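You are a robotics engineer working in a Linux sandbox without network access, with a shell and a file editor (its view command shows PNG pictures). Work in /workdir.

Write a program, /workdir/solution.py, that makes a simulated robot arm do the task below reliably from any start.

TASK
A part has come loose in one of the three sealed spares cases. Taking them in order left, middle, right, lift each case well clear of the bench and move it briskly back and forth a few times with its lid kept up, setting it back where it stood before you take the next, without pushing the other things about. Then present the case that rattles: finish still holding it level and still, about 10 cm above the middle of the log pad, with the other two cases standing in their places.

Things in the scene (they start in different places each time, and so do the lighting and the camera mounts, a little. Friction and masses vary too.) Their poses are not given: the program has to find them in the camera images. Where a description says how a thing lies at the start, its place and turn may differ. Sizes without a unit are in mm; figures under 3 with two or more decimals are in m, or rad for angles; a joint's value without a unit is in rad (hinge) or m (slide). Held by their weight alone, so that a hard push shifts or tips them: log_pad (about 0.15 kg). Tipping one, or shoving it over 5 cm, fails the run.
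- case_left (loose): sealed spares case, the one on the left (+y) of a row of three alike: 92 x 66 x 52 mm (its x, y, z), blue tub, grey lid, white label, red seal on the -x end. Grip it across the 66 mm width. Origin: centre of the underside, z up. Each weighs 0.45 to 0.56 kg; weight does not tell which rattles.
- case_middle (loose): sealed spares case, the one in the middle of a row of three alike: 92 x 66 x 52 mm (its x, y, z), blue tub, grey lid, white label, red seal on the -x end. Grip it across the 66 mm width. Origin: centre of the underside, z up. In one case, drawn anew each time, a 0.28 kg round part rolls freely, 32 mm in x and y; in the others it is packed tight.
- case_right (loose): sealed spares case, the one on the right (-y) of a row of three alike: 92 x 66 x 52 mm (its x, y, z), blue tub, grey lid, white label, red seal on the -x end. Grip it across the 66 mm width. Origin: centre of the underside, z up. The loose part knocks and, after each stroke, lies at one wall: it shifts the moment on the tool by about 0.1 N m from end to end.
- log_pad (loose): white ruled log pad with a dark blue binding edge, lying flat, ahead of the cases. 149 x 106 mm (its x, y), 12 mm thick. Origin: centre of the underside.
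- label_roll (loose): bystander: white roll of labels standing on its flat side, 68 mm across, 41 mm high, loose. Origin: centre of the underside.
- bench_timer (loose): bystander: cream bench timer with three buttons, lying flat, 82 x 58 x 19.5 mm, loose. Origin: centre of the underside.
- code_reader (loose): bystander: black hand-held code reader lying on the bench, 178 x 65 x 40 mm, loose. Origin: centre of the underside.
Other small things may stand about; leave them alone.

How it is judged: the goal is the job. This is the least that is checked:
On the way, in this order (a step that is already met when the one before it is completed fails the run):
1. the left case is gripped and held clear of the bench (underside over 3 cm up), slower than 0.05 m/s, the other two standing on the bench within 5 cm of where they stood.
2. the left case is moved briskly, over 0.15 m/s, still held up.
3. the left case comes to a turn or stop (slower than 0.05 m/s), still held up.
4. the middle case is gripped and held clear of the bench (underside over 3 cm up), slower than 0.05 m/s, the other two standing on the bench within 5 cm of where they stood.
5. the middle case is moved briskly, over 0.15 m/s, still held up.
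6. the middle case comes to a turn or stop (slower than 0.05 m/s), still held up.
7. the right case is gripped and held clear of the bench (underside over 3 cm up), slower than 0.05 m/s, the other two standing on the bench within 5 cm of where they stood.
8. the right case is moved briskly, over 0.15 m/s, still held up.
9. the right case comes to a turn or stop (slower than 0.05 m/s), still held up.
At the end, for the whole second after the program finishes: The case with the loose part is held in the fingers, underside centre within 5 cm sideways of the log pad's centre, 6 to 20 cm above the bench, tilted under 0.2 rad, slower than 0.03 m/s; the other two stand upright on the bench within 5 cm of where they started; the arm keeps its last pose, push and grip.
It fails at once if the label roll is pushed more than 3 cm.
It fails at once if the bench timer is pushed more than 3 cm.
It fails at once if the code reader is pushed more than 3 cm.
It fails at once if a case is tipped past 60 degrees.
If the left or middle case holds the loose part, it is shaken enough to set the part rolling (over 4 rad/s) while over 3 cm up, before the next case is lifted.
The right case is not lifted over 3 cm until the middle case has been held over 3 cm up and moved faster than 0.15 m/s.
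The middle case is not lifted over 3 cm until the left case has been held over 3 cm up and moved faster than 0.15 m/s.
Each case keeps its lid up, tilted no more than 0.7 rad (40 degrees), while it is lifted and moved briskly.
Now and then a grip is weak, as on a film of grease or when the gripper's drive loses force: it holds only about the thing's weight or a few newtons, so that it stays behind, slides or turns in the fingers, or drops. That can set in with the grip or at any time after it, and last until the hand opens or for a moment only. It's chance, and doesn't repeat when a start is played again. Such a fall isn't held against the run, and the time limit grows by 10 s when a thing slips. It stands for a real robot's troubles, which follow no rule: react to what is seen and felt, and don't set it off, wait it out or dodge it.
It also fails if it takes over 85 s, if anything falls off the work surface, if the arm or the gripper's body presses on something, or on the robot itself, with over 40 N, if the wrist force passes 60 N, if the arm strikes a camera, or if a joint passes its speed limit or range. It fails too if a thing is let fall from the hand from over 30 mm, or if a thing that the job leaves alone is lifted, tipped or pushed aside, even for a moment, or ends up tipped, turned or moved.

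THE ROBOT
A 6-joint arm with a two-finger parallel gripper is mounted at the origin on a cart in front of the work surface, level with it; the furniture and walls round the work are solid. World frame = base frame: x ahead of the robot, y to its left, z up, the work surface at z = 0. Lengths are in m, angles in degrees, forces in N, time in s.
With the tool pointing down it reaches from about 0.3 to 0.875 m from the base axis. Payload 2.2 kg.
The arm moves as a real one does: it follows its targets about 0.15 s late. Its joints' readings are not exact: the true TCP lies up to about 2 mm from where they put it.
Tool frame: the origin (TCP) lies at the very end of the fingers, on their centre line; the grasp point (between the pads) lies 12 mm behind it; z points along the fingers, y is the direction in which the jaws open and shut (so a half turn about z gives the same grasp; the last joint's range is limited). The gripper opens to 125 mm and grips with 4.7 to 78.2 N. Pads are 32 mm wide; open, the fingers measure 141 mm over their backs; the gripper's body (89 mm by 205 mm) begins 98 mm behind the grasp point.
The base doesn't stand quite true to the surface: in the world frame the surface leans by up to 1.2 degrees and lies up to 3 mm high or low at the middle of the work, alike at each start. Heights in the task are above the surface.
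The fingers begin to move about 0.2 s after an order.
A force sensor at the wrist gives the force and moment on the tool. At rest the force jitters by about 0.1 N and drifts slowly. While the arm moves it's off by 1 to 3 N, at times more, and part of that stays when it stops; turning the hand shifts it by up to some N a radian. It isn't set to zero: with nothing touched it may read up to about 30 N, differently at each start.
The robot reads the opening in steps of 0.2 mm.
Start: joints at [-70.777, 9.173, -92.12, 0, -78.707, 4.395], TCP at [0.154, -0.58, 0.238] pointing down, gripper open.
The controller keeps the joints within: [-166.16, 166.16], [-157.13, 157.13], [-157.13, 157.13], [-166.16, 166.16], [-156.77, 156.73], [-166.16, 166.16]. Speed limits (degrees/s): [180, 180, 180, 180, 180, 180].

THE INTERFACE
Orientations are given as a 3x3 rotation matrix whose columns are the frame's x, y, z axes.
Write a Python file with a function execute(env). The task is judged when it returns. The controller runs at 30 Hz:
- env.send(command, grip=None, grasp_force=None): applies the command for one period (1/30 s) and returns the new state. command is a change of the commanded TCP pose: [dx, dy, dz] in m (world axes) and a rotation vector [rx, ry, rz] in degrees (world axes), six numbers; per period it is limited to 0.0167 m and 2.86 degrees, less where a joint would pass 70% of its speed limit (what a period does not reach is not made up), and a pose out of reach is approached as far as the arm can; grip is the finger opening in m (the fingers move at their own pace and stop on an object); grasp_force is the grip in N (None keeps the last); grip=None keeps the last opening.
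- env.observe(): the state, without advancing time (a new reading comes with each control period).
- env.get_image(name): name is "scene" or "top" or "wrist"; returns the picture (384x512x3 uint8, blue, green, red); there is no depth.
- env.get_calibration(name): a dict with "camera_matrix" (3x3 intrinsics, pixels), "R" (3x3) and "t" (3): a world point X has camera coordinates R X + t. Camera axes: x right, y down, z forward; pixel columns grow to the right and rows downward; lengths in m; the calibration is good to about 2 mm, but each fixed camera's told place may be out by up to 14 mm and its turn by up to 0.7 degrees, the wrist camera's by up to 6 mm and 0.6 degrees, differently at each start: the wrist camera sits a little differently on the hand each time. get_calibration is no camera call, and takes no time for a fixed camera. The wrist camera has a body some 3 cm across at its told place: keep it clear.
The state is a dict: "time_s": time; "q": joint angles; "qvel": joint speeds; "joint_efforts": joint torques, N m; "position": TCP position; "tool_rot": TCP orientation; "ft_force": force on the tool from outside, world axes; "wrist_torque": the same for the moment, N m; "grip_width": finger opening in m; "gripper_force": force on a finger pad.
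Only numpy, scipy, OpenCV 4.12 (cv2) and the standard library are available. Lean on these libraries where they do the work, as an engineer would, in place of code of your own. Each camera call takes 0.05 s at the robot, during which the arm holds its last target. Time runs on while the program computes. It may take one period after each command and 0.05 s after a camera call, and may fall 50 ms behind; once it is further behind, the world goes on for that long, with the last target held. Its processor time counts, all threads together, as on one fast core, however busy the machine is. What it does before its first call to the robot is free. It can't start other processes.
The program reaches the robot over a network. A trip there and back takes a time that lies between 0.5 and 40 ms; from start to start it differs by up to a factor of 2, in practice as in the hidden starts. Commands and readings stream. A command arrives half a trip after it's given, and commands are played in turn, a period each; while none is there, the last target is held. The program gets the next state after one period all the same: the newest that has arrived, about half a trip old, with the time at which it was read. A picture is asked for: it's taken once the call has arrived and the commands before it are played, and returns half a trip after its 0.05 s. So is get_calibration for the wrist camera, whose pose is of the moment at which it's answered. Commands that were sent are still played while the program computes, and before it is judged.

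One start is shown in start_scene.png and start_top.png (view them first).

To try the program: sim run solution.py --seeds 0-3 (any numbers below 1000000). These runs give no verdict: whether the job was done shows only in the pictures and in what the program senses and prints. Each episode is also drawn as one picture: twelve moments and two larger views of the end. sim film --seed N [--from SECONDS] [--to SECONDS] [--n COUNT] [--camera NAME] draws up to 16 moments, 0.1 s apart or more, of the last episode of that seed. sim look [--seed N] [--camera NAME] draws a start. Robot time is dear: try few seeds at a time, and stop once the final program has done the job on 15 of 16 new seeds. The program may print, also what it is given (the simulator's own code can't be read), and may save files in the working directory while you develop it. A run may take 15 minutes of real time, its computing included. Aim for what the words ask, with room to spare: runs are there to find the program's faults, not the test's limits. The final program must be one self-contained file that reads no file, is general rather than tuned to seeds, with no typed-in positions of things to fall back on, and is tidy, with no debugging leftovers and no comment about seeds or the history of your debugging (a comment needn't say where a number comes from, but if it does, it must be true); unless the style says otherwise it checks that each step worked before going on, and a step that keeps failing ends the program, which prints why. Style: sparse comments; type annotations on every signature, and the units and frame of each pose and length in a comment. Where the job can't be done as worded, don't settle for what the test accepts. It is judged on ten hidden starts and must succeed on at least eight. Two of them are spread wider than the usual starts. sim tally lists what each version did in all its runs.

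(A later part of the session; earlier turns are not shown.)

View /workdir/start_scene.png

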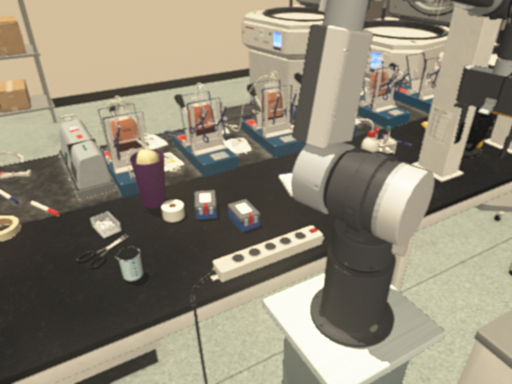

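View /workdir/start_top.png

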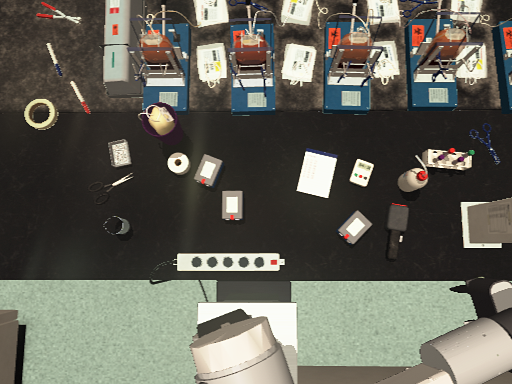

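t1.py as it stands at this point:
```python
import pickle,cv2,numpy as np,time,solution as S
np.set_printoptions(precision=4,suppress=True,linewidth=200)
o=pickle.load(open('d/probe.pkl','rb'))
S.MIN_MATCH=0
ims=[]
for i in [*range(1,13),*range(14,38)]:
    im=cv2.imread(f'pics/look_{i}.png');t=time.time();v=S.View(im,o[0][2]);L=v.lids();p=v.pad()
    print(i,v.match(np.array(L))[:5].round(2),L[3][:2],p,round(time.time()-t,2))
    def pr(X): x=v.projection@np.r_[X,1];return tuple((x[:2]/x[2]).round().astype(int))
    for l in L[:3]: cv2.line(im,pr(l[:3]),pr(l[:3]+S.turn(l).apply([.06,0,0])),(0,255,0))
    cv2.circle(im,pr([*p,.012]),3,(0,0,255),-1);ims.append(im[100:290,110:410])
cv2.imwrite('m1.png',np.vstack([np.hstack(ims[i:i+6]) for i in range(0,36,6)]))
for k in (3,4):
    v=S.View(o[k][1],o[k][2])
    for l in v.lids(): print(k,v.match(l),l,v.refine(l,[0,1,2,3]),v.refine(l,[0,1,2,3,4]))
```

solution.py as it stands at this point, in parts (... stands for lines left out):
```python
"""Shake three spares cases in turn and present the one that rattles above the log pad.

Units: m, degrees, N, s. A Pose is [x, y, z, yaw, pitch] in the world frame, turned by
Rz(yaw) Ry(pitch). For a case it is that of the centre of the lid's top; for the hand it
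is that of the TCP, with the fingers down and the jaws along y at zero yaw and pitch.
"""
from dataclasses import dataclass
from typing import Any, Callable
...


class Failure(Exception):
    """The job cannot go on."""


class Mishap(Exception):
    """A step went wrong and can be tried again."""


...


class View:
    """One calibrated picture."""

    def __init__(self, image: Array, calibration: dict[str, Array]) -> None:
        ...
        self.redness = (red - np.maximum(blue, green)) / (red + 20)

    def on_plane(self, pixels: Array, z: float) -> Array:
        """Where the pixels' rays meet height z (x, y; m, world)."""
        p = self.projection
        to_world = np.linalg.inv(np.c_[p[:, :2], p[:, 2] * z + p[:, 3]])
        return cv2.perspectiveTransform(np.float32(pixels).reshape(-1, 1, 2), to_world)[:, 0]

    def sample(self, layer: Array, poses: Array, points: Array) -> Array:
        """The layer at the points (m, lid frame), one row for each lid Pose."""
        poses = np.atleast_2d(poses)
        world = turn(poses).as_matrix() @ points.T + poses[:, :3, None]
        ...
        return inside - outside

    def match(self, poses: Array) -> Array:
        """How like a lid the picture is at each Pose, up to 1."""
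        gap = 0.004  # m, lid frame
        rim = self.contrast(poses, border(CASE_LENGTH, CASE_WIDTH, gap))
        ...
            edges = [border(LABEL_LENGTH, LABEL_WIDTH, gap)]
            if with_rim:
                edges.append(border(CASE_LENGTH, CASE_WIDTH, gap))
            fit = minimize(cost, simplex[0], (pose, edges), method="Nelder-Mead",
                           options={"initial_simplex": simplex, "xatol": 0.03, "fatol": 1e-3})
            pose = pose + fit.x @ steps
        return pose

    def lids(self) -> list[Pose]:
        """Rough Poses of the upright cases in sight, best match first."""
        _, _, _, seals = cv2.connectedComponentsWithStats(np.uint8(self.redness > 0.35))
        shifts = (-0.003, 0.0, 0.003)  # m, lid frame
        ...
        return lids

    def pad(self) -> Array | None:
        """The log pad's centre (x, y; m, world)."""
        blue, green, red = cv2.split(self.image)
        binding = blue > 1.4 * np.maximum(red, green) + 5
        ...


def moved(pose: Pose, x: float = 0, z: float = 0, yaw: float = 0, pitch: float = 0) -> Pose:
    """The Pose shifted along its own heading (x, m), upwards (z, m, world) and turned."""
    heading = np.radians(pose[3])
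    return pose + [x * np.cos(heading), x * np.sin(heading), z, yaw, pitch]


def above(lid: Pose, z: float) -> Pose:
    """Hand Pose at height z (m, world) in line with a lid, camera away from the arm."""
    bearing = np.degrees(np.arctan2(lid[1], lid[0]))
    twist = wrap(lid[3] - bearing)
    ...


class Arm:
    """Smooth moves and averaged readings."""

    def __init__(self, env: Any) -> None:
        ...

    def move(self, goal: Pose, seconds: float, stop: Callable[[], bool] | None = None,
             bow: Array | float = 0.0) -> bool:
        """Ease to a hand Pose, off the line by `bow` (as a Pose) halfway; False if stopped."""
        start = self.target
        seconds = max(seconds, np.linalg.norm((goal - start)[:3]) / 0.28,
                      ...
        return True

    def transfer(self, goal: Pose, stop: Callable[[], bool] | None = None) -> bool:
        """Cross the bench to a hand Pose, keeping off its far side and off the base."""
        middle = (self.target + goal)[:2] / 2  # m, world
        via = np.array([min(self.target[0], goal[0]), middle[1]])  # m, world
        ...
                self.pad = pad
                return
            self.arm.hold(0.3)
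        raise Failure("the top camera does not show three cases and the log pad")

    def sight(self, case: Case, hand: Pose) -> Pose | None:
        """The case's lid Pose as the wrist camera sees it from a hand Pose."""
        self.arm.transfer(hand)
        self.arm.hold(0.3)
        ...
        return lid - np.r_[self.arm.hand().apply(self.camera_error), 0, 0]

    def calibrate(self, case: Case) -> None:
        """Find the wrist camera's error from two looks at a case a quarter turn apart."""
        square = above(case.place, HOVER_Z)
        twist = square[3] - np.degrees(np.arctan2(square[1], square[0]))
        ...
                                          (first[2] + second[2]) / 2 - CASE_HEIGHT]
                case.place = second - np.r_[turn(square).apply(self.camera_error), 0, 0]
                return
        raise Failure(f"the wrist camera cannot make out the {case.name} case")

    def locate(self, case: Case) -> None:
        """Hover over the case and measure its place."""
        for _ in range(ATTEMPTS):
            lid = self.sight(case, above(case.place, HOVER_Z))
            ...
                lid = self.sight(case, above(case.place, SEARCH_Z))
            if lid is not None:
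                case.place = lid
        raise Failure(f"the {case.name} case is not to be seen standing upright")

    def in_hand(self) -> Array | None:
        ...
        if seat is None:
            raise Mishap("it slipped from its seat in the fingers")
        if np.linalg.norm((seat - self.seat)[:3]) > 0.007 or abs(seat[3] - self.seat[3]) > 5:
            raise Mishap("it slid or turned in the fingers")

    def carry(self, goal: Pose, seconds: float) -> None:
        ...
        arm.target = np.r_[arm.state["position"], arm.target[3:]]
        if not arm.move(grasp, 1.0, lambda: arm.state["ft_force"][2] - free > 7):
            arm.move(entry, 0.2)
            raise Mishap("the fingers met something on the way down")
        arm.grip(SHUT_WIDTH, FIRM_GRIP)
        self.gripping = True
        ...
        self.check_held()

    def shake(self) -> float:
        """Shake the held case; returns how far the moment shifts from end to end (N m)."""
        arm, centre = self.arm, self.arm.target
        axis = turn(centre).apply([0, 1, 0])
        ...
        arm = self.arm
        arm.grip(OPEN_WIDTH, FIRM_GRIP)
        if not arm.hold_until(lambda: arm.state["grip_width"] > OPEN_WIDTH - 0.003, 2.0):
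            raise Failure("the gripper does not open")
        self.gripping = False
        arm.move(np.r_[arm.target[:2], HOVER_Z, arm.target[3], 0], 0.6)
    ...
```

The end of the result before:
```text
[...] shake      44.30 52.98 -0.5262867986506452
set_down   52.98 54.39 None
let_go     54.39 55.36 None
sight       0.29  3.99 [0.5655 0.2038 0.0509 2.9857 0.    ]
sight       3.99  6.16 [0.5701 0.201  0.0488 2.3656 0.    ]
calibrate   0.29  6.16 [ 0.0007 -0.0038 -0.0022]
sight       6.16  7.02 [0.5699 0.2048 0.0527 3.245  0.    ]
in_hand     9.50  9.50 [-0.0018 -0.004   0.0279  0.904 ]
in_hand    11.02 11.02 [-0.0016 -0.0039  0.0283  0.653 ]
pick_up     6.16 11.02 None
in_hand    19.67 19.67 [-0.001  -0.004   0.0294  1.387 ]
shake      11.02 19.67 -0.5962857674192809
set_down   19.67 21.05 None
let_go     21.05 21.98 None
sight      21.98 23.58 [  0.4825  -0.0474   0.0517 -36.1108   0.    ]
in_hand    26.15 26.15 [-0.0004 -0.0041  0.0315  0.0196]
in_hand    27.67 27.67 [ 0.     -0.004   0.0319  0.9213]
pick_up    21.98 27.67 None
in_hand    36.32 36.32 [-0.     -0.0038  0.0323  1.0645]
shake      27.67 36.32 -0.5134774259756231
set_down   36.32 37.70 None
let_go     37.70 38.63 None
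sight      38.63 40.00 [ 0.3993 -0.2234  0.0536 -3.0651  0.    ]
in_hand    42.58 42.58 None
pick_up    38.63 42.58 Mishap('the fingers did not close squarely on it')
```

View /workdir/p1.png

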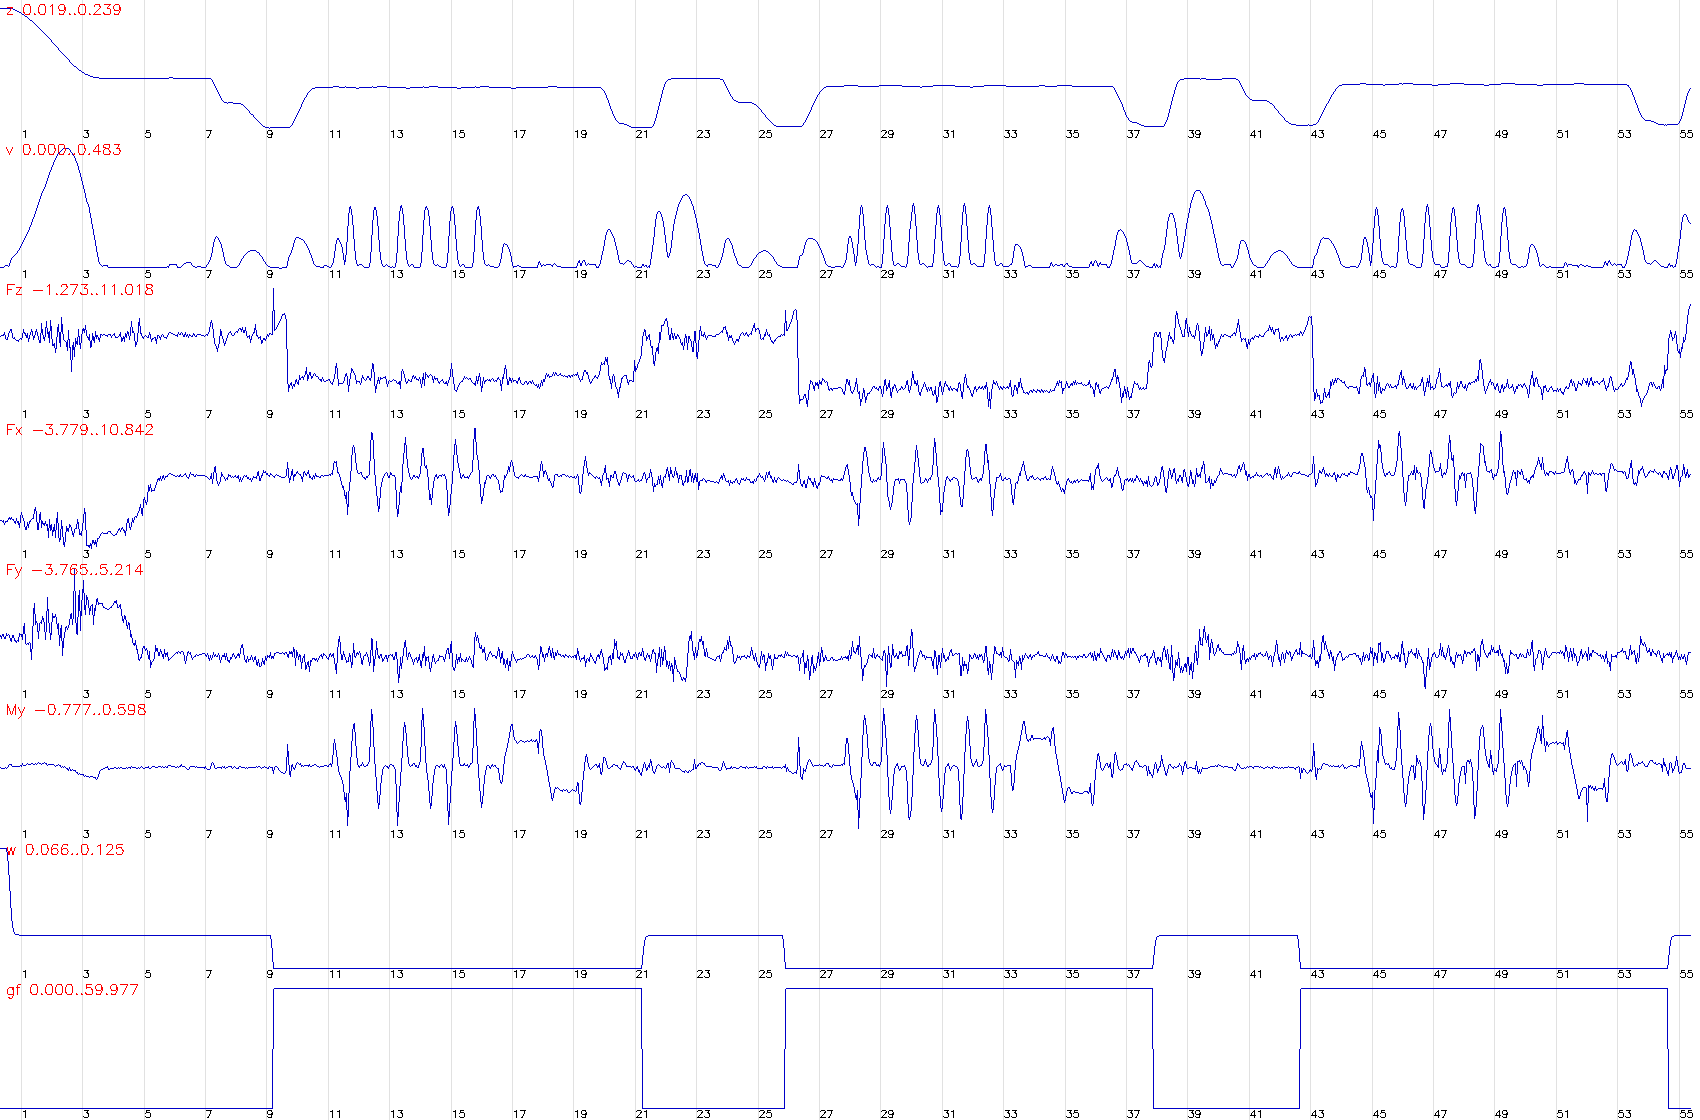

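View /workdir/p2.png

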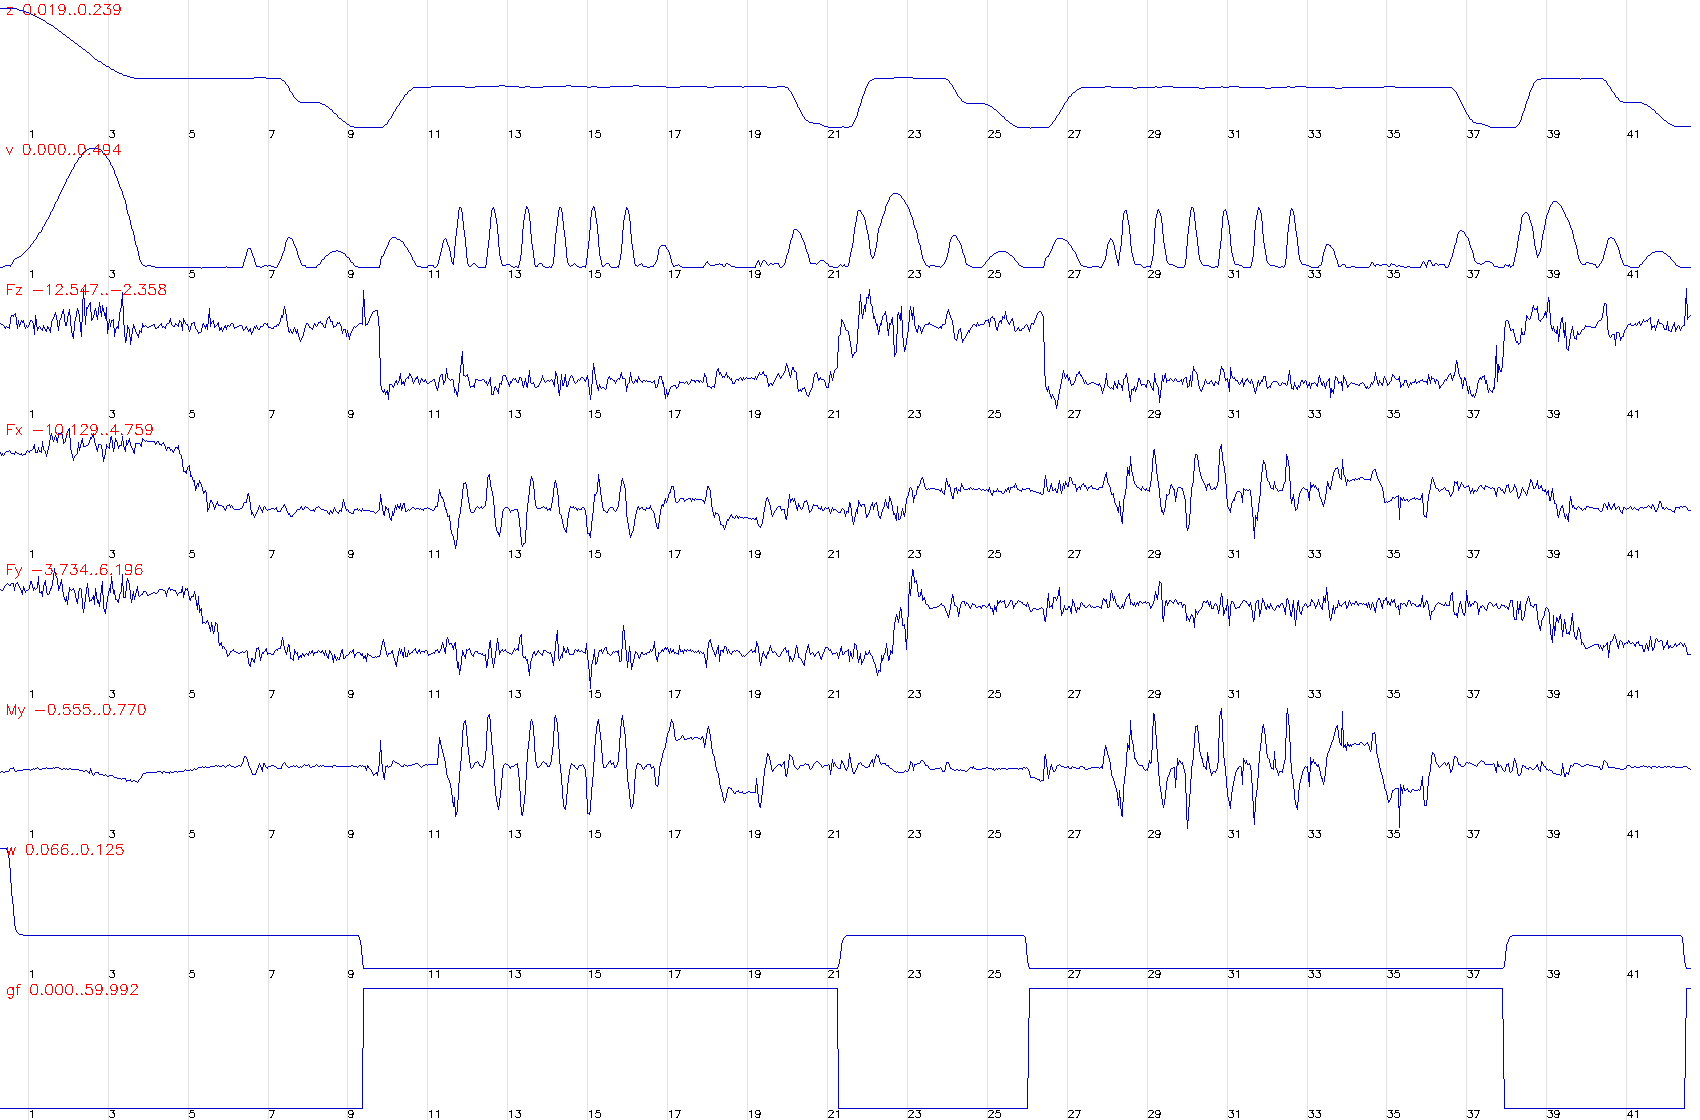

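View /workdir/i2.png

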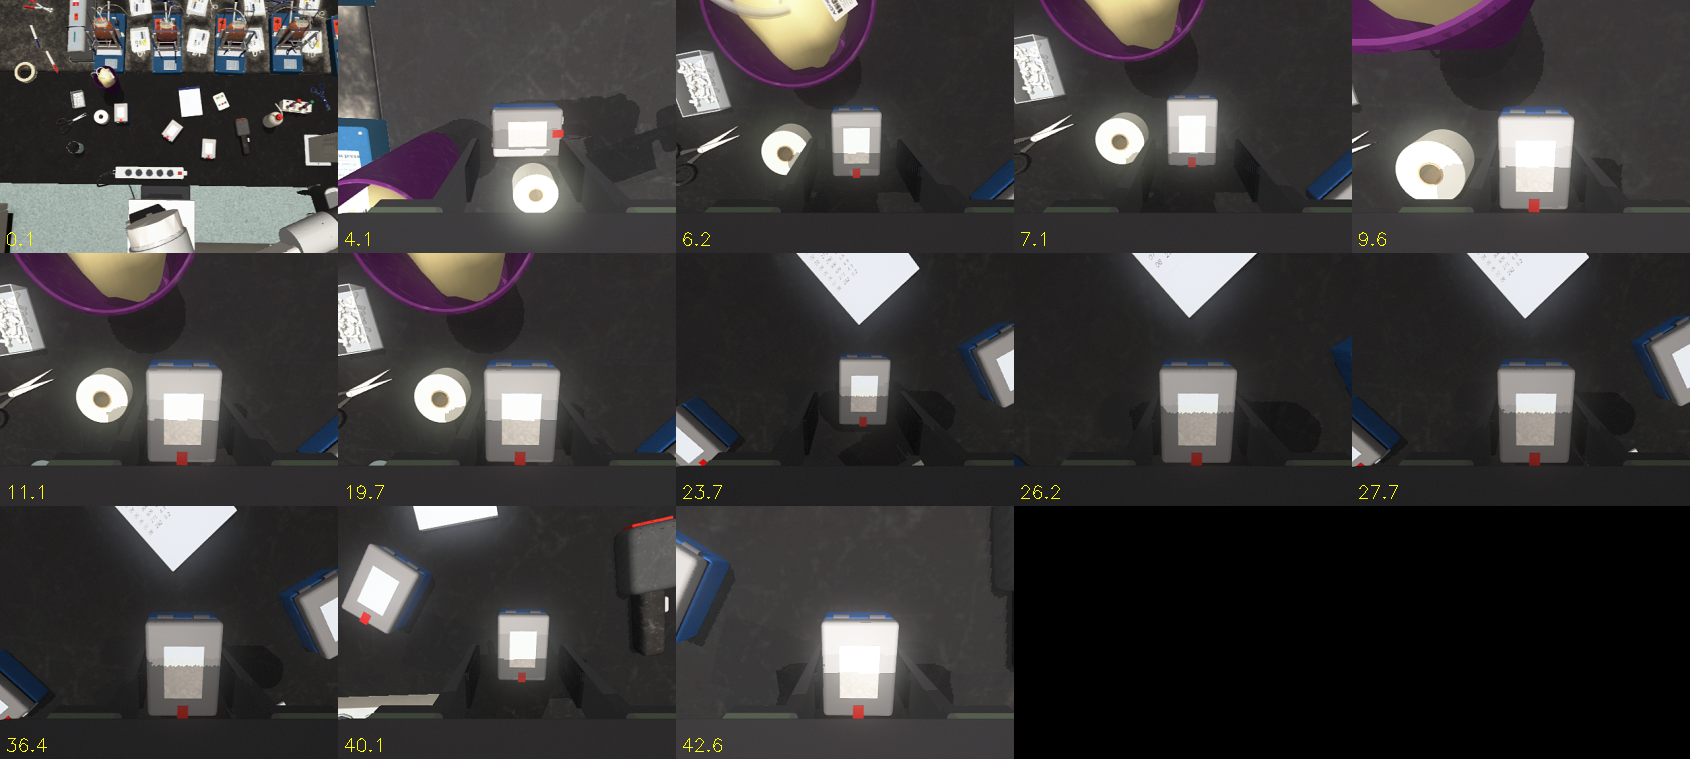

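```bash
cd /workdir; cat > solution.py <<'E'
"""Shake three spares cases in turn and present the one that rattles above the log pad.

Units: m, degrees, N, s. A Pose is [x, y, z, yaw, pitch], in the world frame unless noted,
turned by Rz(yaw) Ry(pitch). A case's Pose is that of its lid frame (centre of the lid's
top, the case's axes). The hand frame lies at the TCP: z up the fingers, y along the jaws.
"""
from dataclasses import dataclass
from typing import Any, Callable

import cv2
import numpy as np
from scipy.ndimage import map_coordinates
from scipy.optimize import minimize
from scipy.spatial.transform import Rotation

Array = np.ndarray
Pose = np.ndarray

# Sizes in m, each in its own thing's frame.
CASE_LENGTH, CASE_WIDTH, CASE_HEIGHT = 0.092, 0.066, 0.052
LABEL_LENGTH, LABEL_WIDTH = 0.051, 0.0355
SEAL_LENGTH, SEAL_WIDTH, SEAL_X = 0.014, 0.0105, -0.040
RIM_Z = -0.002
PAD_LENGTH, PAD_WIDTH, PAD_HEIGHT = 0.149, 0.106, 0.012

# Lengths in m, world frame.
REACH = (0.25, 0.875)  # from the base axis
SWING_RADIUS = 0.42  # from the base axis, halfway through a transfer
STROKE_BAND = (0.40, 0.52)  # x; strokes lean towards it, away from the bench's edges
HOVER_Z = 0.11  # TCP when looking and travelling
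SEARCH_Z = 0.28  # TCP when looking for a lost case
SHAKE_HEIGHT, PRESENT_HEIGHT = 0.08, 0.11  # underside above the bench

# Lengths in m, hand frame.
OPEN_WIDTH, SHUT_WIDTH = CASE_WIDTH + 0.016, CASE_WIDTH - 0.016
GRIP_DEPTH = 0.033  # lid's top above the TCP
STROKE = 0.08

RATE = 30  # Hz
MAX_SPEED, MAX_SPIN = 0.44, 80.0  # m/s, degrees/s
FIRM_GRIP, LIGHT_GRIP = 60.0, 18.0  # N
CONTACT_FORCE = 7.0  # N
QUIET_MOMENT, RATTLE_MOMENT = 0.025, 0.06  # N m
MIN_MATCH = 0.6
ATTEMPTS = 4


class Failure(Exception):
    """The job cannot go on."""


class Mishap(Exception):
    """A step went wrong and can be tried again."""


def turn(pose: Pose) -> Rotation:
    return Rotation.from_euler("ZY", pose[..., 3:5], degrees=True)


def wrap(angle: float) -> float:
    return (angle + 180.0) % 360.0 - 180.0


def bearing(point: Array) -> float:  # point: m, world
    return float(np.degrees(np.arctan2(point[1], point[0])))


def in_reach(point: Array) -> bool:  # point: m, world
    return point[0] > 0 and REACH[0] < np.hypot(*point[:2]) < REACH[1]


def distance(a: Array, b: Array) -> float:
    """Horizontal distance between two points (m, world)."""
    return float(np.linalg.norm(a[:2] - b[:2]))


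def moved(pose: Pose, x: float = 0, z: float = 0, yaw: float = 0) -> Pose:
    """The Pose shifted along its own heading (x, m), upwards (z, m, world) and turned."""
    heading = np.radians(pose[3])
    return pose + [x * np.cos(heading), x * np.sin(heading), z, yaw, 0]


def above(lid: Pose, z: float) -> Pose:
    """Hand Pose at height z (m, world) in line with a lid, camera away from the arm."""
    twist = wrap(lid[3] - bearing(lid))
    if abs(twist) > 120:
        twist = wrap(twist + 180)
    return np.array([lid[0], lid[1], z, bearing(lid) + twist, 0.0])


def holding(lid: Pose, lift: float = 0.0) -> Pose:
    """Hand Pose that holds a case `lift` (m, world z) above the given lid Pose."""
    return above(lid, lid[2] - GRIP_DEPTH + lift)


def border(length: float, width: float, gap: float) -> Array:
    """Points `gap` inside and outside a centred rectangle (m, lid frame).

    Axes: (inside, outside), side (+y, -y, +x, -x), point, xyz.
    """
    along = np.linspace(-0.42, 0.42, 14)
    return np.array([
        [[(a * length, sign * (width / 2 + grow), 0) for a in along] for sign in (1, -1)]
        + [[(sign * (length / 2 + grow), a * width, 0) for a in along] for sign in (1, -1)]
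        for grow in (-gap, gap)])


class View:
    """One calibrated picture."""

    def __init__(self, image: Array, calibration: dict[str, Array]) -> None:
        self.image = image.astype(np.float32)
        self.projection = calibration["camera_matrix"] @ np.c_[calibration["R"], calibration["t"]]
        blue, green, red = cv2.split(cv2.GaussianBlur(self.image, (0, 0), 0.7))
        self.shade = np.log(red + 10)  # steps in a logarithm survive shadows
        self.redness = (red - np.maximum(blue, green)) / (red + 20)

    def on_plane(self, pixels: Array, z: float) -> Array:
        """Where the pixels' rays meet height z (x, y; m, world)."""
        p = self.projection
        to_world = np.linalg.inv(np.c_[p[:, :2], p[:, 2] * z + p[:, 3]])
        return cv2.perspectiveTransform(np.float32(pixels).reshape(-1, 1, 2), to_world)[:, 0]

    def sample(self, layer: Array, poses: Array, points: Array) -> Array:
        """The layer at the points (m, lid frame), one row for each lid Pose."""
        poses = np.atleast_2d(poses)
        world = turn(poses).as_matrix() @ points.reshape(-1, 3).T + poses[:, :3, None]
        u, v, w = np.moveaxis(self.projection[:, :3] @ world + self.projection[:, 3:], 1, 0)
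        return map_coordinates(layer, [v / w, u / w], order=1, mode="nearest")

    def contrast(self, layer: Array, poses: Array, edge: Array) -> Array:  # edge: m, lid frame
        inside, outside = np.split(self.sample(layer, poses, edge), 2, axis=1)
        return inside - outside

    def match(self, poses: Array) -> Array:
        """How like a lid the picture is at each Pose, up to 1."""
        gap = 0.004  # m, lid frame
        rim = self.contrast(self.shade, poses, border(CASE_LENGTH, CASE_WIDTH, gap))
        label = self.contrast(self.shade, poses, border(LABEL_LENGTH, LABEL_WIDTH, gap))
        edges = 0.7 * np.tanh(rim / 0.3).mean(axis=1) + 0.3 * np.tanh(label / 0.1).mean(axis=1)
        # On the seal, then round it (m, lid frame).
        spots = np.array([[0.002, 0, 0], [0.002, 0.012, 0], [0.002, -0.012, 0], [0.015, 0, 0]])
        red = self.sample(self.redness, poses, spots + [SEAL_X, 0, 0])
        return edges * np.clip((red[:, 0] - red[:, 1:].max(axis=1)) / 0.22, 0, 1)

    def refine(self, pose: Pose, free: list[int], gaps: tuple[float, ...] = (0.002, 0.0006),
               rim_sides: int = 2) -> Pose:
        """Fit the `free` entries of a lid's Pose to edges within `gaps` (m, lid frame)."""
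        steps = np.diag([0.002, 0.002, 0.004, 2.0, 3.0])[free]  # as a Pose

        def cost(shift: Array, start: Pose, outline: Array, seal: Array) -> float:
            trial = start + shift @ steps
            return -(np.tanh(self.contrast(self.shade, trial, outline)).sum()
                     + self.contrast(self.redness, trial, seal).sum())

        simplex = np.vstack([np.zeros(len(free)), np.eye(len(free))])
        for gap in gaps:
            rim = border(CASE_LENGTH, CASE_WIDTH, gap)[:, :rim_sides] + [0, 0, RIM_Z]
            outline = np.hstack([rim, border(LABEL_LENGTH, LABEL_WIDTH, gap)])
            seal = border(SEAL_LENGTH, SEAL_WIDTH, gap)[:, 2] + [SEAL_X, 0, 0]
            fit = minimize(cost, simplex[0], (pose, outline, seal), method="Nelder-Mead",
                           options={"initial_simplex": simplex, "xatol": 0.05, "fatol": 0.05})
            pose = pose + fit.x @ steps
        return pose

    def lids(self) -> list[Pose]:
        """Rough Poses of the upright cases in sight, best match first."""
        _, _, _, seals = cv2.connectedComponentsWithStats(np.uint8(self.redness > 0.25))
        shifts = (-0.003, 0.0, 0.003)  # m, lid frame
        grid = np.array([(dx - SEAL_X, dy, 0, yaw, 0)
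                         for dx in shifts for dy in shifts for yaw in range(-180, 180, 4)])
        grid[:, :3] = turn(grid).apply(grid[:, :3])
        found = []
        for pixel in seals[1:]:
            seal = self.on_plane(pixel, CASE_HEIGHT)[0]  # m, world
            if in_reach(seal):
                poses = grid + [*seal, CASE_HEIGHT, 0, 0]
                pose = self.refine(poses[self.match(poses).argmax()], [0, 1, 3], (0.003,), 4)
                found.append((self.match(pose)[0], pose))
        lids: list[Pose] = []
        for score, pose in sorted(found, key=lambda item: -item[0]):
            if score > MIN_MATCH and all(distance(pose, lid) > CASE_WIDTH / 2 for lid in lids):
                lids.append(pose)
        return lids

    def pad(self) -> Array | None:
        """The log pad's centre (x, y; m, world)."""
        blue, green, red = cv2.split(self.image)
        binding = blue > 1.4 * np.maximum(red, green) + 5
        best, least = None, 0.3
        for level in range(70, 231, 20):
            paper = np.uint8(green > level)
            bound = cv2.morphologyEx(paper | binding, cv2.MORPH_CLOSE, np.ones((3, 3), np.uint8))
            for mask in (paper, bound):
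                for outline in cv2.findContours(mask, cv2.RETR_LIST, cv2.CHAIN_APPROX_SIMPLE)[0]:
                    if cv2.contourArea(outline) < 400:
                        continue
                    points = self.on_plane(outline, PAD_HEIGHT)  # m, world
                    centre, sides, _ = cv2.minAreaRect(points)
                    misfit = (abs(max(sides) / PAD_LENGTH - 1) + abs(min(sides) / PAD_WIDTH - 1)
                              + 1 - cv2.contourArea(points) / np.prod(sides))
                    if misfit < least and in_reach(np.array(centre)):
                        best, least = np.array(centre), misfit
        return best


class Arm:
    """Smooth moves and averaged readings."""

    def __init__(self, env: Any) -> None:
        self.env = env
        self.state = env.observe()
        self.target, self.attitude = self.pose(), self.hand()  # commanded hand Pose and turn

    def hand(self) -> Rotation:
        return Rotation.from_matrix(self.state["tool_rot"] @ np.diag([1, -1, -1]))

    def pose(self) -> Pose:
        return np.r_[self.state["position"], self.hand().as_euler("ZYX", degrees=True)[:2]]

    def look(self, camera: str) -> View:
        image, calibration = self.env.get_image(camera), self.env.get_calibration(camera)
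        self.state = self.env.observe()
        return View(image, calibration)

    def step(self, pose: Pose) -> None:
        spin = (turn(pose) * self.attitude.inv()).as_rotvec(degrees=True)
        self.state = self.env.send(np.r_[(pose - self.target)[:3], spin])
        self.target, self.attitude = pose, turn(pose)

    def grip(self, width: float, force: float) -> None:  # width: m, hand frame
        self.state = self.env.send(np.zeros(6), grip=width, grasp_force=force)

    def hold(self, seconds: float) -> Array:
        """Keep still; returns the median force and moment (N, N m, world)."""
        readings = []
        for _ in range(round(seconds * RATE)):
            self.step(self.target)
            readings.append(np.r_[self.state["ft_force"], self.state["wrist_torque"]])
        return np.median(readings, axis=0)

    def hold_until(self, done: Callable[[], bool], seconds: float) -> bool:
        for _ in range(round(seconds * RATE)):
            if done():
                return True
            self.step(self.target)
        return done()

    def settle(self) -> None:
        """Come to rest and count the next move from where the hand really is."""
        self.hold(0.37)
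        self.target, self.attitude = self.pose(), self.hand()

    def move(self, goal: Pose, seconds: float, stop: Callable[[], bool] | None = None,
             bow: Array | float = 0.0) -> bool:
        """Ease to a hand Pose, off the line by `bow` (as a Pose) halfway; False if stopped."""
        def path(periods: int) -> Array:
            u = (1 - np.cos(np.linspace(0, np.pi, periods + 1)))[:, None] / 2
            return self.target + u * (goal - self.target) + 4 * u * (1 - u) * bow

        rates = np.diff(path(RATE), axis=0) * RATE  # if the move took one second
        seconds = max(seconds, np.linalg.norm(rates[:, :3], axis=1).max() / MAX_SPEED,
                      np.linalg.norm(rates[:, 3:], axis=1).max() / MAX_SPIN)
        for pose in path(int(np.ceil(seconds * RATE)))[1:]:
            self.step(pose)
            if stop and stop():
                return False
        return True

    def transfer(self, goal: Pose, stop: Callable[[], bool] | None = None) -> bool:
        """Cross the bench to a hand Pose, keeping off its far side and off the base."""
        middle = (self.target + goal)[:2] / 2  # m, world
        via = np.array([min(self.target[0], goal[0]), middle[1]])  # m, world
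        radius = min(SWING_RADIUS, np.hypot(*self.target[:2]), np.hypot(*goal[:2]))  # m, world
        via *= max(1.0, radius / np.linalg.norm(via))
        length = np.linalg.norm((goal - self.target)[:3])  # m, world
        return self.move(goal, 0.05 + 2.2 * np.sqrt(length), stop, np.r_[via - middle, 0, 0, 0])


@dataclass(eq=False)
class Case:
    name: str
    rough: Pose  # lid at the start, as the top camera saw it
    place: Pose  # lid, where last known
    home: Pose | None = None  # lid at the start, as the wrist camera saw it
    rattle: float | None = None  # N m


class Job:
    def __init__(self, env: Any) -> None:
        self.arm = Arm(env)
        self.cases: list[Case] = []
        self.pad = np.zeros(2)  # m, world, as the top camera saw it
        self.camera_error = np.zeros(3)  # m, hand frame
        self.seat: Pose | None = None  # lid in the hand frame, while a case is gripped
        self.empty_force = 0.0  # N, world z

    def survey(self) -> None:
        for _ in range(ATTEMPTS):
            view = self.arm.look("top")
            lids, pad = view.lids()[:3], view.pad()
            if len(lids) == 3 and pad is not None:
                lids.sort(key=lambda lid: -lid[1])
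                names = ("left", "middle", "right")
                self.cases = [Case(name, lid, lid) for name, lid in zip(names, lids)]
                self.pad = pad
                return
            self.arm.hold(0.3)
        raise Failure("the top camera does not show three cases and the log pad")

    def sight(self, case: Case, hand: Pose) -> Pose | None:
        """The case's lid Pose as the wrist camera sees it from a hand Pose."""
        self.arm.transfer(hand)
        self.arm.settle()
        view = self.arm.look("wrist")
        others = [other.place for other in self.cases if other is not case]
        lids = [lid for lid in view.lids()
                if all(distance(lid, other) > 0.7 * CASE_WIDTH for other in others)]
        if not lids:
            return None
        lid = view.refine(min(lids, key=lambda lid: distance(lid, case.place)), [0, 1, 2, 3])
        return lid - np.r_[self.arm.hand().apply(self.camera_error), 0, 0]

    def calibrate(self, case: Case) -> None:
        """Find the wrist camera's error from two looks at a case a quarter turn apart."""
        square = above(case.place, HOVER_Z)
        turned = moved(square, yaw=-90 if square[3] - bearing(square) > -35 else 90)
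        for attempt in range(ATTEMPTS):
            rise = 0.03 * attempt  # m, world z
            first = self.sight(case, moved(turned, z=rise))
            second = self.sight(case, moved(square, z=rise))
            if first is None or second is None or distance(first, second) > CASE_WIDTH / 3:
                continue
            change = (turn(turned).as_matrix() - turn(square).as_matrix())[:2, :2]
            self.camera_error = np.r_[np.linalg.solve(change, (first - second)[:2]),
                                      (first[2] + second[2]) / 2 - CASE_HEIGHT]
            case.place = second - np.r_[turn(square).apply(self.camera_error), 0, 0]
            return
        raise Failure(f"the wrist camera cannot make out the {case.name} case")

    def locate(self, case: Case) -> None:
        """Hover over the case and measure its place."""
        for _ in range(ATTEMPTS):
            lid = self.sight(case, above(case.place, HOVER_Z))
            if lid is not None and distance(lid, case.place) < CASE_WIDTH / 2:
                case.place = lid
                if case.home is None:
                    case.home = lid
                return
            if lid is None:
                lid = self.sight(case, above(case.place, SEARCH_Z))
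            if lid is not None:
                case.place = lid
        raise Failure(f"the {case.name} case is not to be seen standing upright")

    def on_pad(self, case: Case) -> Pose:
        """Lid Pose of the case if it stood on the pad, less the top camera's error."""
        error = np.median([(c.rough - c.home)[:2] for c in self.cases if c.home is not None], 0)
        return np.r_[self.pad - error, CASE_HEIGHT + PAD_HEIGHT, case.home[3], 0]

    def find_seat(self) -> Pose:
        """The gripped lid's Pose in the hand frame, sought near the last one."""
        view = self.arm.look("wrist")
        hand, attitude = self.arm.pose(), self.arm.hand()
        lid = hand + np.r_[attitude.apply(self.seat[:3]), self.seat[3:]]
        lid = view.refine(view.refine(lid, [0, 1], (0.003,)), [0, 1, 2, 3, 4])
        if view.match(lid)[0] < MIN_MATCH:
            raise Mishap("it is not seated in the fingers")
        return np.r_[attitude.inv().apply((lid - hand)[:3]), (lid - hand)[3:]]

    def dropped(self) -> bool:
        return self.arm.state["grip_width"] < (CASE_WIDTH + SHUT_WIDTH) / 2

    def grip_fails(self) -> bool:
        return self.dropped() or self.arm.state["gripper_force"] < FIRM_GRIP / 3

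    def touches(self) -> bool:
        return self.arm.state["ft_force"][2] - self.empty_force > CONTACT_FORCE

    def check_held(self) -> None:
        if self.grip_fails():
            raise Mishap("the grip gave way")
        slip = self.find_seat() - self.seat  # m and degrees, hand frame
        if np.linalg.norm(slip[:3]) > 0.007 or abs(slip[4]) > 6:
            raise Mishap("it slid or turned in the fingers")

    def carry(self, goal: Pose, seconds: float) -> None:
        if not self.arm.move(goal, seconds, self.grip_fails):
            raise Mishap("the grip gave way")

    def carry_over(self, goal: Pose) -> None:
        """Lift the gripped case, bring the hand to the Pose and hold it still there."""
        rise = goal[2] - self.arm.target[2]  # m, world z
        self.carry(moved(self.arm.target, z=rise), 0.3 + 8 * abs(rise))
        if not self.arm.transfer(goal, self.grip_fails):
            raise Mishap("the grip gave way")
        self.arm.hold_until(self.grip_fails, 0.5)
        self.check_held()

    def grasp(self, case: Case) -> None:
        arm = self.arm
        self.locate(case)
        entry = above(case.place, case.place[2] + 0.014)  # m, world
        if abs(entry[3] - arm.target[3]) > 15:
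            self.locate(case)
            entry = above(case.place, entry[2])
        arm.move(entry, 0.6)
        arm.settle()
        self.empty_force = arm.hold(0.1)[2]
        if not arm.move(holding(case.place), 1.1, self.touches):
            arm.move(entry, 0.2)
            raise Mishap("the fingers met something on the way down")
        arm.grip(SHUT_WIDTH, FIRM_GRIP)
        self.seat = np.r_[self.camera_error + [0, 0, GRIP_DEPTH], case.place[3] - entry[3], 0]
        arm.hold_until(lambda: arm.state["gripper_force"] > 0.8 * FIRM_GRIP, 1.0)
        arm.hold(0.1)
        if self.grip_fails() or abs(arm.state["grip_width"] / CASE_WIDTH - 1) > 0.06:
            raise Mishap("the fingers did not close firmly on it")
        self.seat = self.find_seat()

    def shake(self) -> float:
        """Shake the held case; returns how far the moment shifts from end to end (N m)."""
        arm, start = self.arm, self.arm.target
        ahead, across = turn(start).apply(np.eye(3)[:2])
        lean = np.clip(start[0], *STROKE_BAND) - start[0]  # m, world x
        centre = moved(start, x=np.sign(ahead[0]) * np.clip(lean, -STROKE / 2, STROKE / 2))
        self.carry(moved(centre, x=-STROKE / 2), 0.45)
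        shifts, moment = [], None
        for stroke, side in enumerate((1, -1) * 6, start=1):
            self.carry(moved(centre, x=side * STROKE / 2), 0.4)
            arm.hold_until(self.grip_fails, 0.3)
            self.check_held()
            last, moment = moment, arm.hold(0.17)[3:] @ across
            if last is not None:
                shifts.append(side * (moment - last))
            if stroke >= 6 and not QUIET_MOMENT < np.median(shifts) < RATTLE_MOMENT:
                break
        self.carry(start, 0.45)
        return float(np.median(shifts))

    def set_down(self, lid: Pose) -> None:
        """Lower the held case until its lid is at that Pose or it meets something."""
        arm = self.arm
        if arm.move(holding(lid, 0.024), 0.55, self.dropped):  # m, world z
            # A light grip yields if the case hangs lower than thought.
            arm.grip(SHUT_WIDTH, LIGHT_GRIP)
            arm.move(holding(lid), 0.8, lambda: self.touches() or self.dropped())

    def let_go(self) -> None:
        arm = self.arm
        hover = np.r_[arm.target[:2], max(arm.target[2], HOVER_Z), arm.target[3], 0]  # hand Pose
        if self.dropped():
            arm.move(hover, 0.3)
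        arm.grip(OPEN_WIDTH, LIGHT_GRIP)
        if not arm.hold_until(lambda: arm.state["grip_width"] > 0.97 * OPEN_WIDTH, 3.0):
            raise Failure("the gripper does not open")
        self.seat = None
        arm.transfer(hover)

    def recover(self, case: Case) -> None:
        """Free the hand, putting a case still in it on the nearer of its place and the pad."""
        if self.seat is not None:
            if not self.dropped():
                if distance(self.arm.target, case.place) > 1.1 * STROKE:
                    case.place = min(case.home, self.on_pad(case),
                                     key=lambda lid: distance(lid, self.arm.target))
                if self.arm.transfer(above(case.place, self.arm.target[2]), self.dropped):
                    self.set_down(case.place)
            if self.dropped():
                case.place = np.r_[self.arm.pose()[:2], CASE_HEIGHT, self.arm.target[3], 0]
        self.let_go()

    def rattler(self) -> Case:
        _, second, first = sorted(self.cases, key=lambda case: case.rattle)
        if first.rattle - second.rattle < QUIET_MOMENT:
            raise Failure("no case stands out as the one that rattles")
        return first

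    def examine(self, case: Case) -> None:
        """Shake the case and put it back; the last one stays in the hand if it rattles."""
        self.grasp(case)
        self.carry_over(holding(case.home, SHAKE_HEIGHT))
        if case.rattle is None:
            case.rattle = self.shake()
            print(f"The {case.name} case shifts the moment by {case.rattle:.3f} N m.")
        if case is self.cases[-1] and all(case.rattle >= c.rattle for c in self.cases):
            return
        self.set_down(case.home)
        self.let_go()
        case.place = case.home
        self.locate(case)
        if distance(case.place, case.home) > 0.015:  # m, world
            raise Mishap("it is not back in its place")

    def present(self, case: Case) -> None:
        if self.seat is None:
            self.grasp(case)
        goal = holding(self.on_pad(case), PRESENT_HEIGHT - PAD_HEIGHT)
        if abs(self.seat[4]) > 5:
            goal[4] = -self.seat[4] * np.cos(np.radians(self.seat[3]))
        self.carry_over(goal)
        if np.linalg.norm((self.arm.pose() - goal)[:3]) > 0.015:  # m, world
            raise Mishap("the hand did not arrive above the log pad")
        print(f"Presenting the {case.name} case.")

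    def attempt(self, step: Callable[[Case], None], case: Case) -> None:
        for _ in range(ATTEMPTS):
            try:
                return step(case)
            except Mishap as reason:
                print(f"Trouble with the {case.name} case: {reason}.")
                self.recover(case)
        raise Failure(f"{ATTEMPTS} tries with the {case.name} case went wrong")

    def run(self) -> None:
        self.survey()
        self.arm.grip(OPEN_WIDTH, LIGHT_GRIP)
        self.calibrate(self.cases[0])
        for case in self.cases:
            self.attempt(self.examine, case)
        self.attempt(self.present, self.rattler())


def execute(env: Any) -> None:
    try:
        Job(env).run()
    except Failure as reason:
        print(f"Stopped: {reason}.")
E
sed -i "s/('sight','calibrate',.*'present')/('sight','calibrate','find_seat','grasp','carry_over','shake','set_down','let_go','recover','present')/" wrap.py
sed -i 's/,L\[3\]\[:2\]//' t1.py; python3 t1.py | cut -c1-170
cat > t2.py <<'E'
import pickle,sys,numpy as np,time,solution as S
np.set_printoptions(precision=4,suppress=True,linewidth=200)
for f in sys.argv[1:]:
    log,im,ev=pickle.load(open(f,'rb'));e=[x[3] for x in ev if x[0]=='calibrate'][0]
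    for n,i,c,s in im[1:]:
        a=S.Arm.__new__(S.Arm);a.state=s;h=a.pose();t=time.time();v=S.View(i,c)
        if s['grip_width']<.07:
            l=h+np.r_[a.hand().apply(e+[0,0,.033]),0,0];l=v.refine(v.refine(l,[0,1],(.003,)),[0,1,2,3,4]);print('  hand',a.hand().inv().apply((l-h)[:3]),(l-h)[3:],v.match(l),v.sample(v.redness,l,np.array([-.038,0,0])),round(time.time()-t,3))
        else:
            l=min(v.lids(),key=lambda l:S.distance(l,h));print(v.refine(l,[0,1,2,3]),v.match(l),v.sample(v.redness,l,np.array([-.038,0,0])),round(time.time()-t,3))
E
python3 t2.py d/r269833.pkl d/r449628.pkl
```

```text
1 [0.99 0.99 0.94 0.4  0.2 ] [ 0.6326 -0.2005] 0.13
2 [1.   1.   1.   0.3  0.18] [0.6749 0.0974] 0.18
3 [1.   0.99 0.97 0.28 0.21] [0.6729 0.0197] 0.11
4 [0.95 0.92 0.91 0.38 0.06] [ 0.6854 -0.0662] 0.11
5 [0.99 0.97 0.96 0.36 0.21] [ 0.6431 -0.0669] 0.11
6 [0.94 0.9  0.89 0.34 0.19] [0.6551 0.1323] 0.17
7 [0.98 0.98 0.97 0.36 0.2 ] [ 0.6903 -0.1526] 0.11
8 [1.   0.99 0.99 0.35 0.25] [0.5882 0.0468] 0.11
9 [0.87 0.83 0.82 0.39 0.25] [0.6362 0.0772] 0.24
10 [0.93 0.92 0.89 0.36 0.2 ] [ 0.6527 -0.1388] 0.11
11 [0.99 0.99 0.98 0.41 0.16] [ 0.6594 -0.0856] 0.11
12 [1.   1.   1.   0.36 0.21] [ 0.6846 -0.1594] 0.11
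14 [1.   1.   0.99 0.36 0.33] [0.6743 0.0771] 0.12
15 [1.   0.99 0.98 0.32 0.22] [0.6876 0.011 ] 0.11
16 [1.   1.   0.99 0.36 0.21] [ 0.6518 -0.0079] 0.12
17 [0.93 0.87 0.86 0.35 0.18] [ 0.6138 -0.0324] 0.11
18 [0.99 0.98 0.98 0.38 0.22] [ 0.6116 -0.0785] 0.11
19 [1.   0.99 0.99 0.32 0.31] [ 0.6061 -0.1912] 0.14
20 [0.99 0.99 0.99 0.38 0.17] [0.6727 0.0784] 0.11
21 [1.   0.99 0.99 0.36 0.04] [0.5569 0.0843] 0.11
22 [0.99 0.99 0.95 0.31 0.21] [ 0.6234 -0.1486] 0.11
23 [1.   1.   0.99 0.2  0.14] [ 0.6112 -0.1223] 0.11
24 [0.98 0.98 0.94 0.34 0.22] [ 0.6022 -0.0523] 0.15
25 [1.   1.   1.   0.33 0.24] [0.6116 0.0264] 0.14
26 [0.92 0.91 0.89 0.37 0.22] [ 0.5854 -0.1779] 0.11
27 [1.   1.   1.   0.32 0.19] [ 0.6745 -0.2428] 0.11
28 [1.   0.99 0.99 0.35 0.16] [ 0.5888 -0.0588] 0.12
29 [1.   0.99 0.99 0.38 0.21] [0.6819 0.0184] 0.12
30 [0.99 0.99 0.99 0.29 0.18] [0.6614 0.0566] 0.12
31 [1.   1.   0.99 0.37 0.05] [ 0.6459 -0.1118] 0.12
32 [1.   1.   1.   0.34 0.21] [ 0.6728 -0.0212] 0.12
33 [0.97 0.95 0.93 0.35 0.31] [ 0.676  -0.1094] 0.12
34 [0.99 0.97 0.97 0.36 0.35] [0.6559 0.0849] 0.12
35 [1.   1.   1.   0.34 0.34] [ 0.5515 -0.1431] 0.13
36 [0.99 0.98 0.98 0.35 0.12] [ 0.6816 -0.0217] 0.12
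37 [0.99 0.99 0.99 0.33 0.13] [ 0.6653 -0.0526] 0.12
3 [0.9983] [  0.5373  -0.0388   0.052  -28.2728   0.    ] [  0.5382  -0.0377   0.051  -27.833    0.    ] [  0.5382  -0.0371   0.0495 -27.6504   0.8236]
3 [0.9979] [  0.5197  -0.3336   0.052  -31.5201   0.    ] [  0.5208  -0.3333   0.0568 -31.7692   0.    ] [  0.5208  -0.3334   0.0565 -31.6568  -0.5555]
3 [0.0378] [  0.4466  -0.4024   0.052  181.4064   0.    ] [  0.4497  -0.4141   0.0504 190.676    0.    ] [  0.451   -0.4103   0.0575 183.7506  -1.1406]
4 [0.9968] [0.5506 0.1976 0.052  6.1627 0.    ] [0.5507 0.1982 0.0501 5.7713 0.    ] [0.5507 0.1981 0.0504 5.7957 0.1212]
4 [0.9943] [  0.5384  -0.0405   0.052  -27.737    0.    ] [  0.539   -0.0406   0.0543 -27.7584   0.    ] [  0.539   -0.0404   0.0548 -27.2734  -2.5686]
[  0.4775   0.1584   0.0476 -14.997    0.    ] [0.9944] [[0.8219]] 0.032
[  0.4754   0.1563   0.0501 -15.0102   0.    ] [0.9959] [[0.8412]] 0.045
[  0.4755   0.1565   0.0498 -15.2286   0.    ] [0.996] [[0.8414]] 0.046
  hand [-0.0018  0.0007  0.0315] [-0.0708  0.2658] [0.993] [[0.8514]] 0.024
  hand [-0.0018  0.0007  0.0315] [-0.1451  0.3438] [0.9939] [[0.8614]] 0.02
  hand [-0.0017  0.0008  0.0317] [-0.2607  0.3266] [0.9942] [[0.8596]] 0.023
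[  0.4253  -0.0549   0.0524 -20.5014   0.    ] [0.9889] [[0.8383]] 0.053
  hand [-0.0024  0.0007  0.031 ] [-0.4163 -0.3883] [0.9941] [[0.8482]] 0.02
  hand [-0.0023  0.0008  0.0312] [-0.4912 -0.5169] [0.9339] [[0.8328]] 0.019
  hand [-0.0019  0.0009  0.0319] [-0.4118 -0.7851] [0.9305] [[0.8635]] 0.021
[  0.3618  -0.2999   0.0554 -12.952    0.    ] [0.8804] [[0.7494]] 0.048
  hand [-0.0018  0.0008  0.031 ] [-0.2339 -0.0053] [0.9045] [[0.7773]] 0.022
  hand [-0.0017  0.0008  0.0308] [-0.1729 -0.02  ] [0.9219] [[0.787]] 0.018
  hand [-0.0016  0.0007  0.0306] [-0.2049  0.6191] [0.9131] [[0.7856]] 0.016
[0.565  0.2041 0.0493 3.0284 0.    ] [0.9718] [[0.5934]] 0.029
[0.5705 0.2011 0.0498 2.651  0.    ] [0.9867] [[0.5989]] 0.029
[0.5706 0.201  0.0498 2.7005 0.    ] [0.974] [[0.495]] 0.029
  hand [-0.0003 -0.0037  0.0309] [-0.4375  0.2545] [0.9216] [[0.611]] 0.026
  hand [-0.0009 -0.0038  0.0303] [-0.5079 -0.21  ] [0.9847] [[0.6158]] 0.023
  hand [-0.0004 -0.0037  0.0308] [-0.5569  0.3011] [0.9833] [[0.6135]] 0.026
[  0.4816  -0.0511   0.0516 -36.3925   0.    ] [0.9921] [[0.6103]] 0.04
  hand [ 0.0005 -0.0039  0.0335] [-0.141  -0.2843] [0.9915] [[0.6215]] 0.02
  hand [ 0.0007 -0.0039  0.0334] [-0.1255  0.2061] [0.9901] [[0.631]] 0.019
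  hand [ 0.0003 -0.0039  0.0334] [ 0.0829 -0.7099] [0.9924] [[0.6312]] 0.02
[ 0.4006 -0.2269  0.0537 -3.3731  0.    ] [0.9888] [[0.5494]] 0.054
  hand [ 0.0009 -0.0037  0.0333] [-0.3066  0.4492] [0.891] [[0.6098]] 0.02
```

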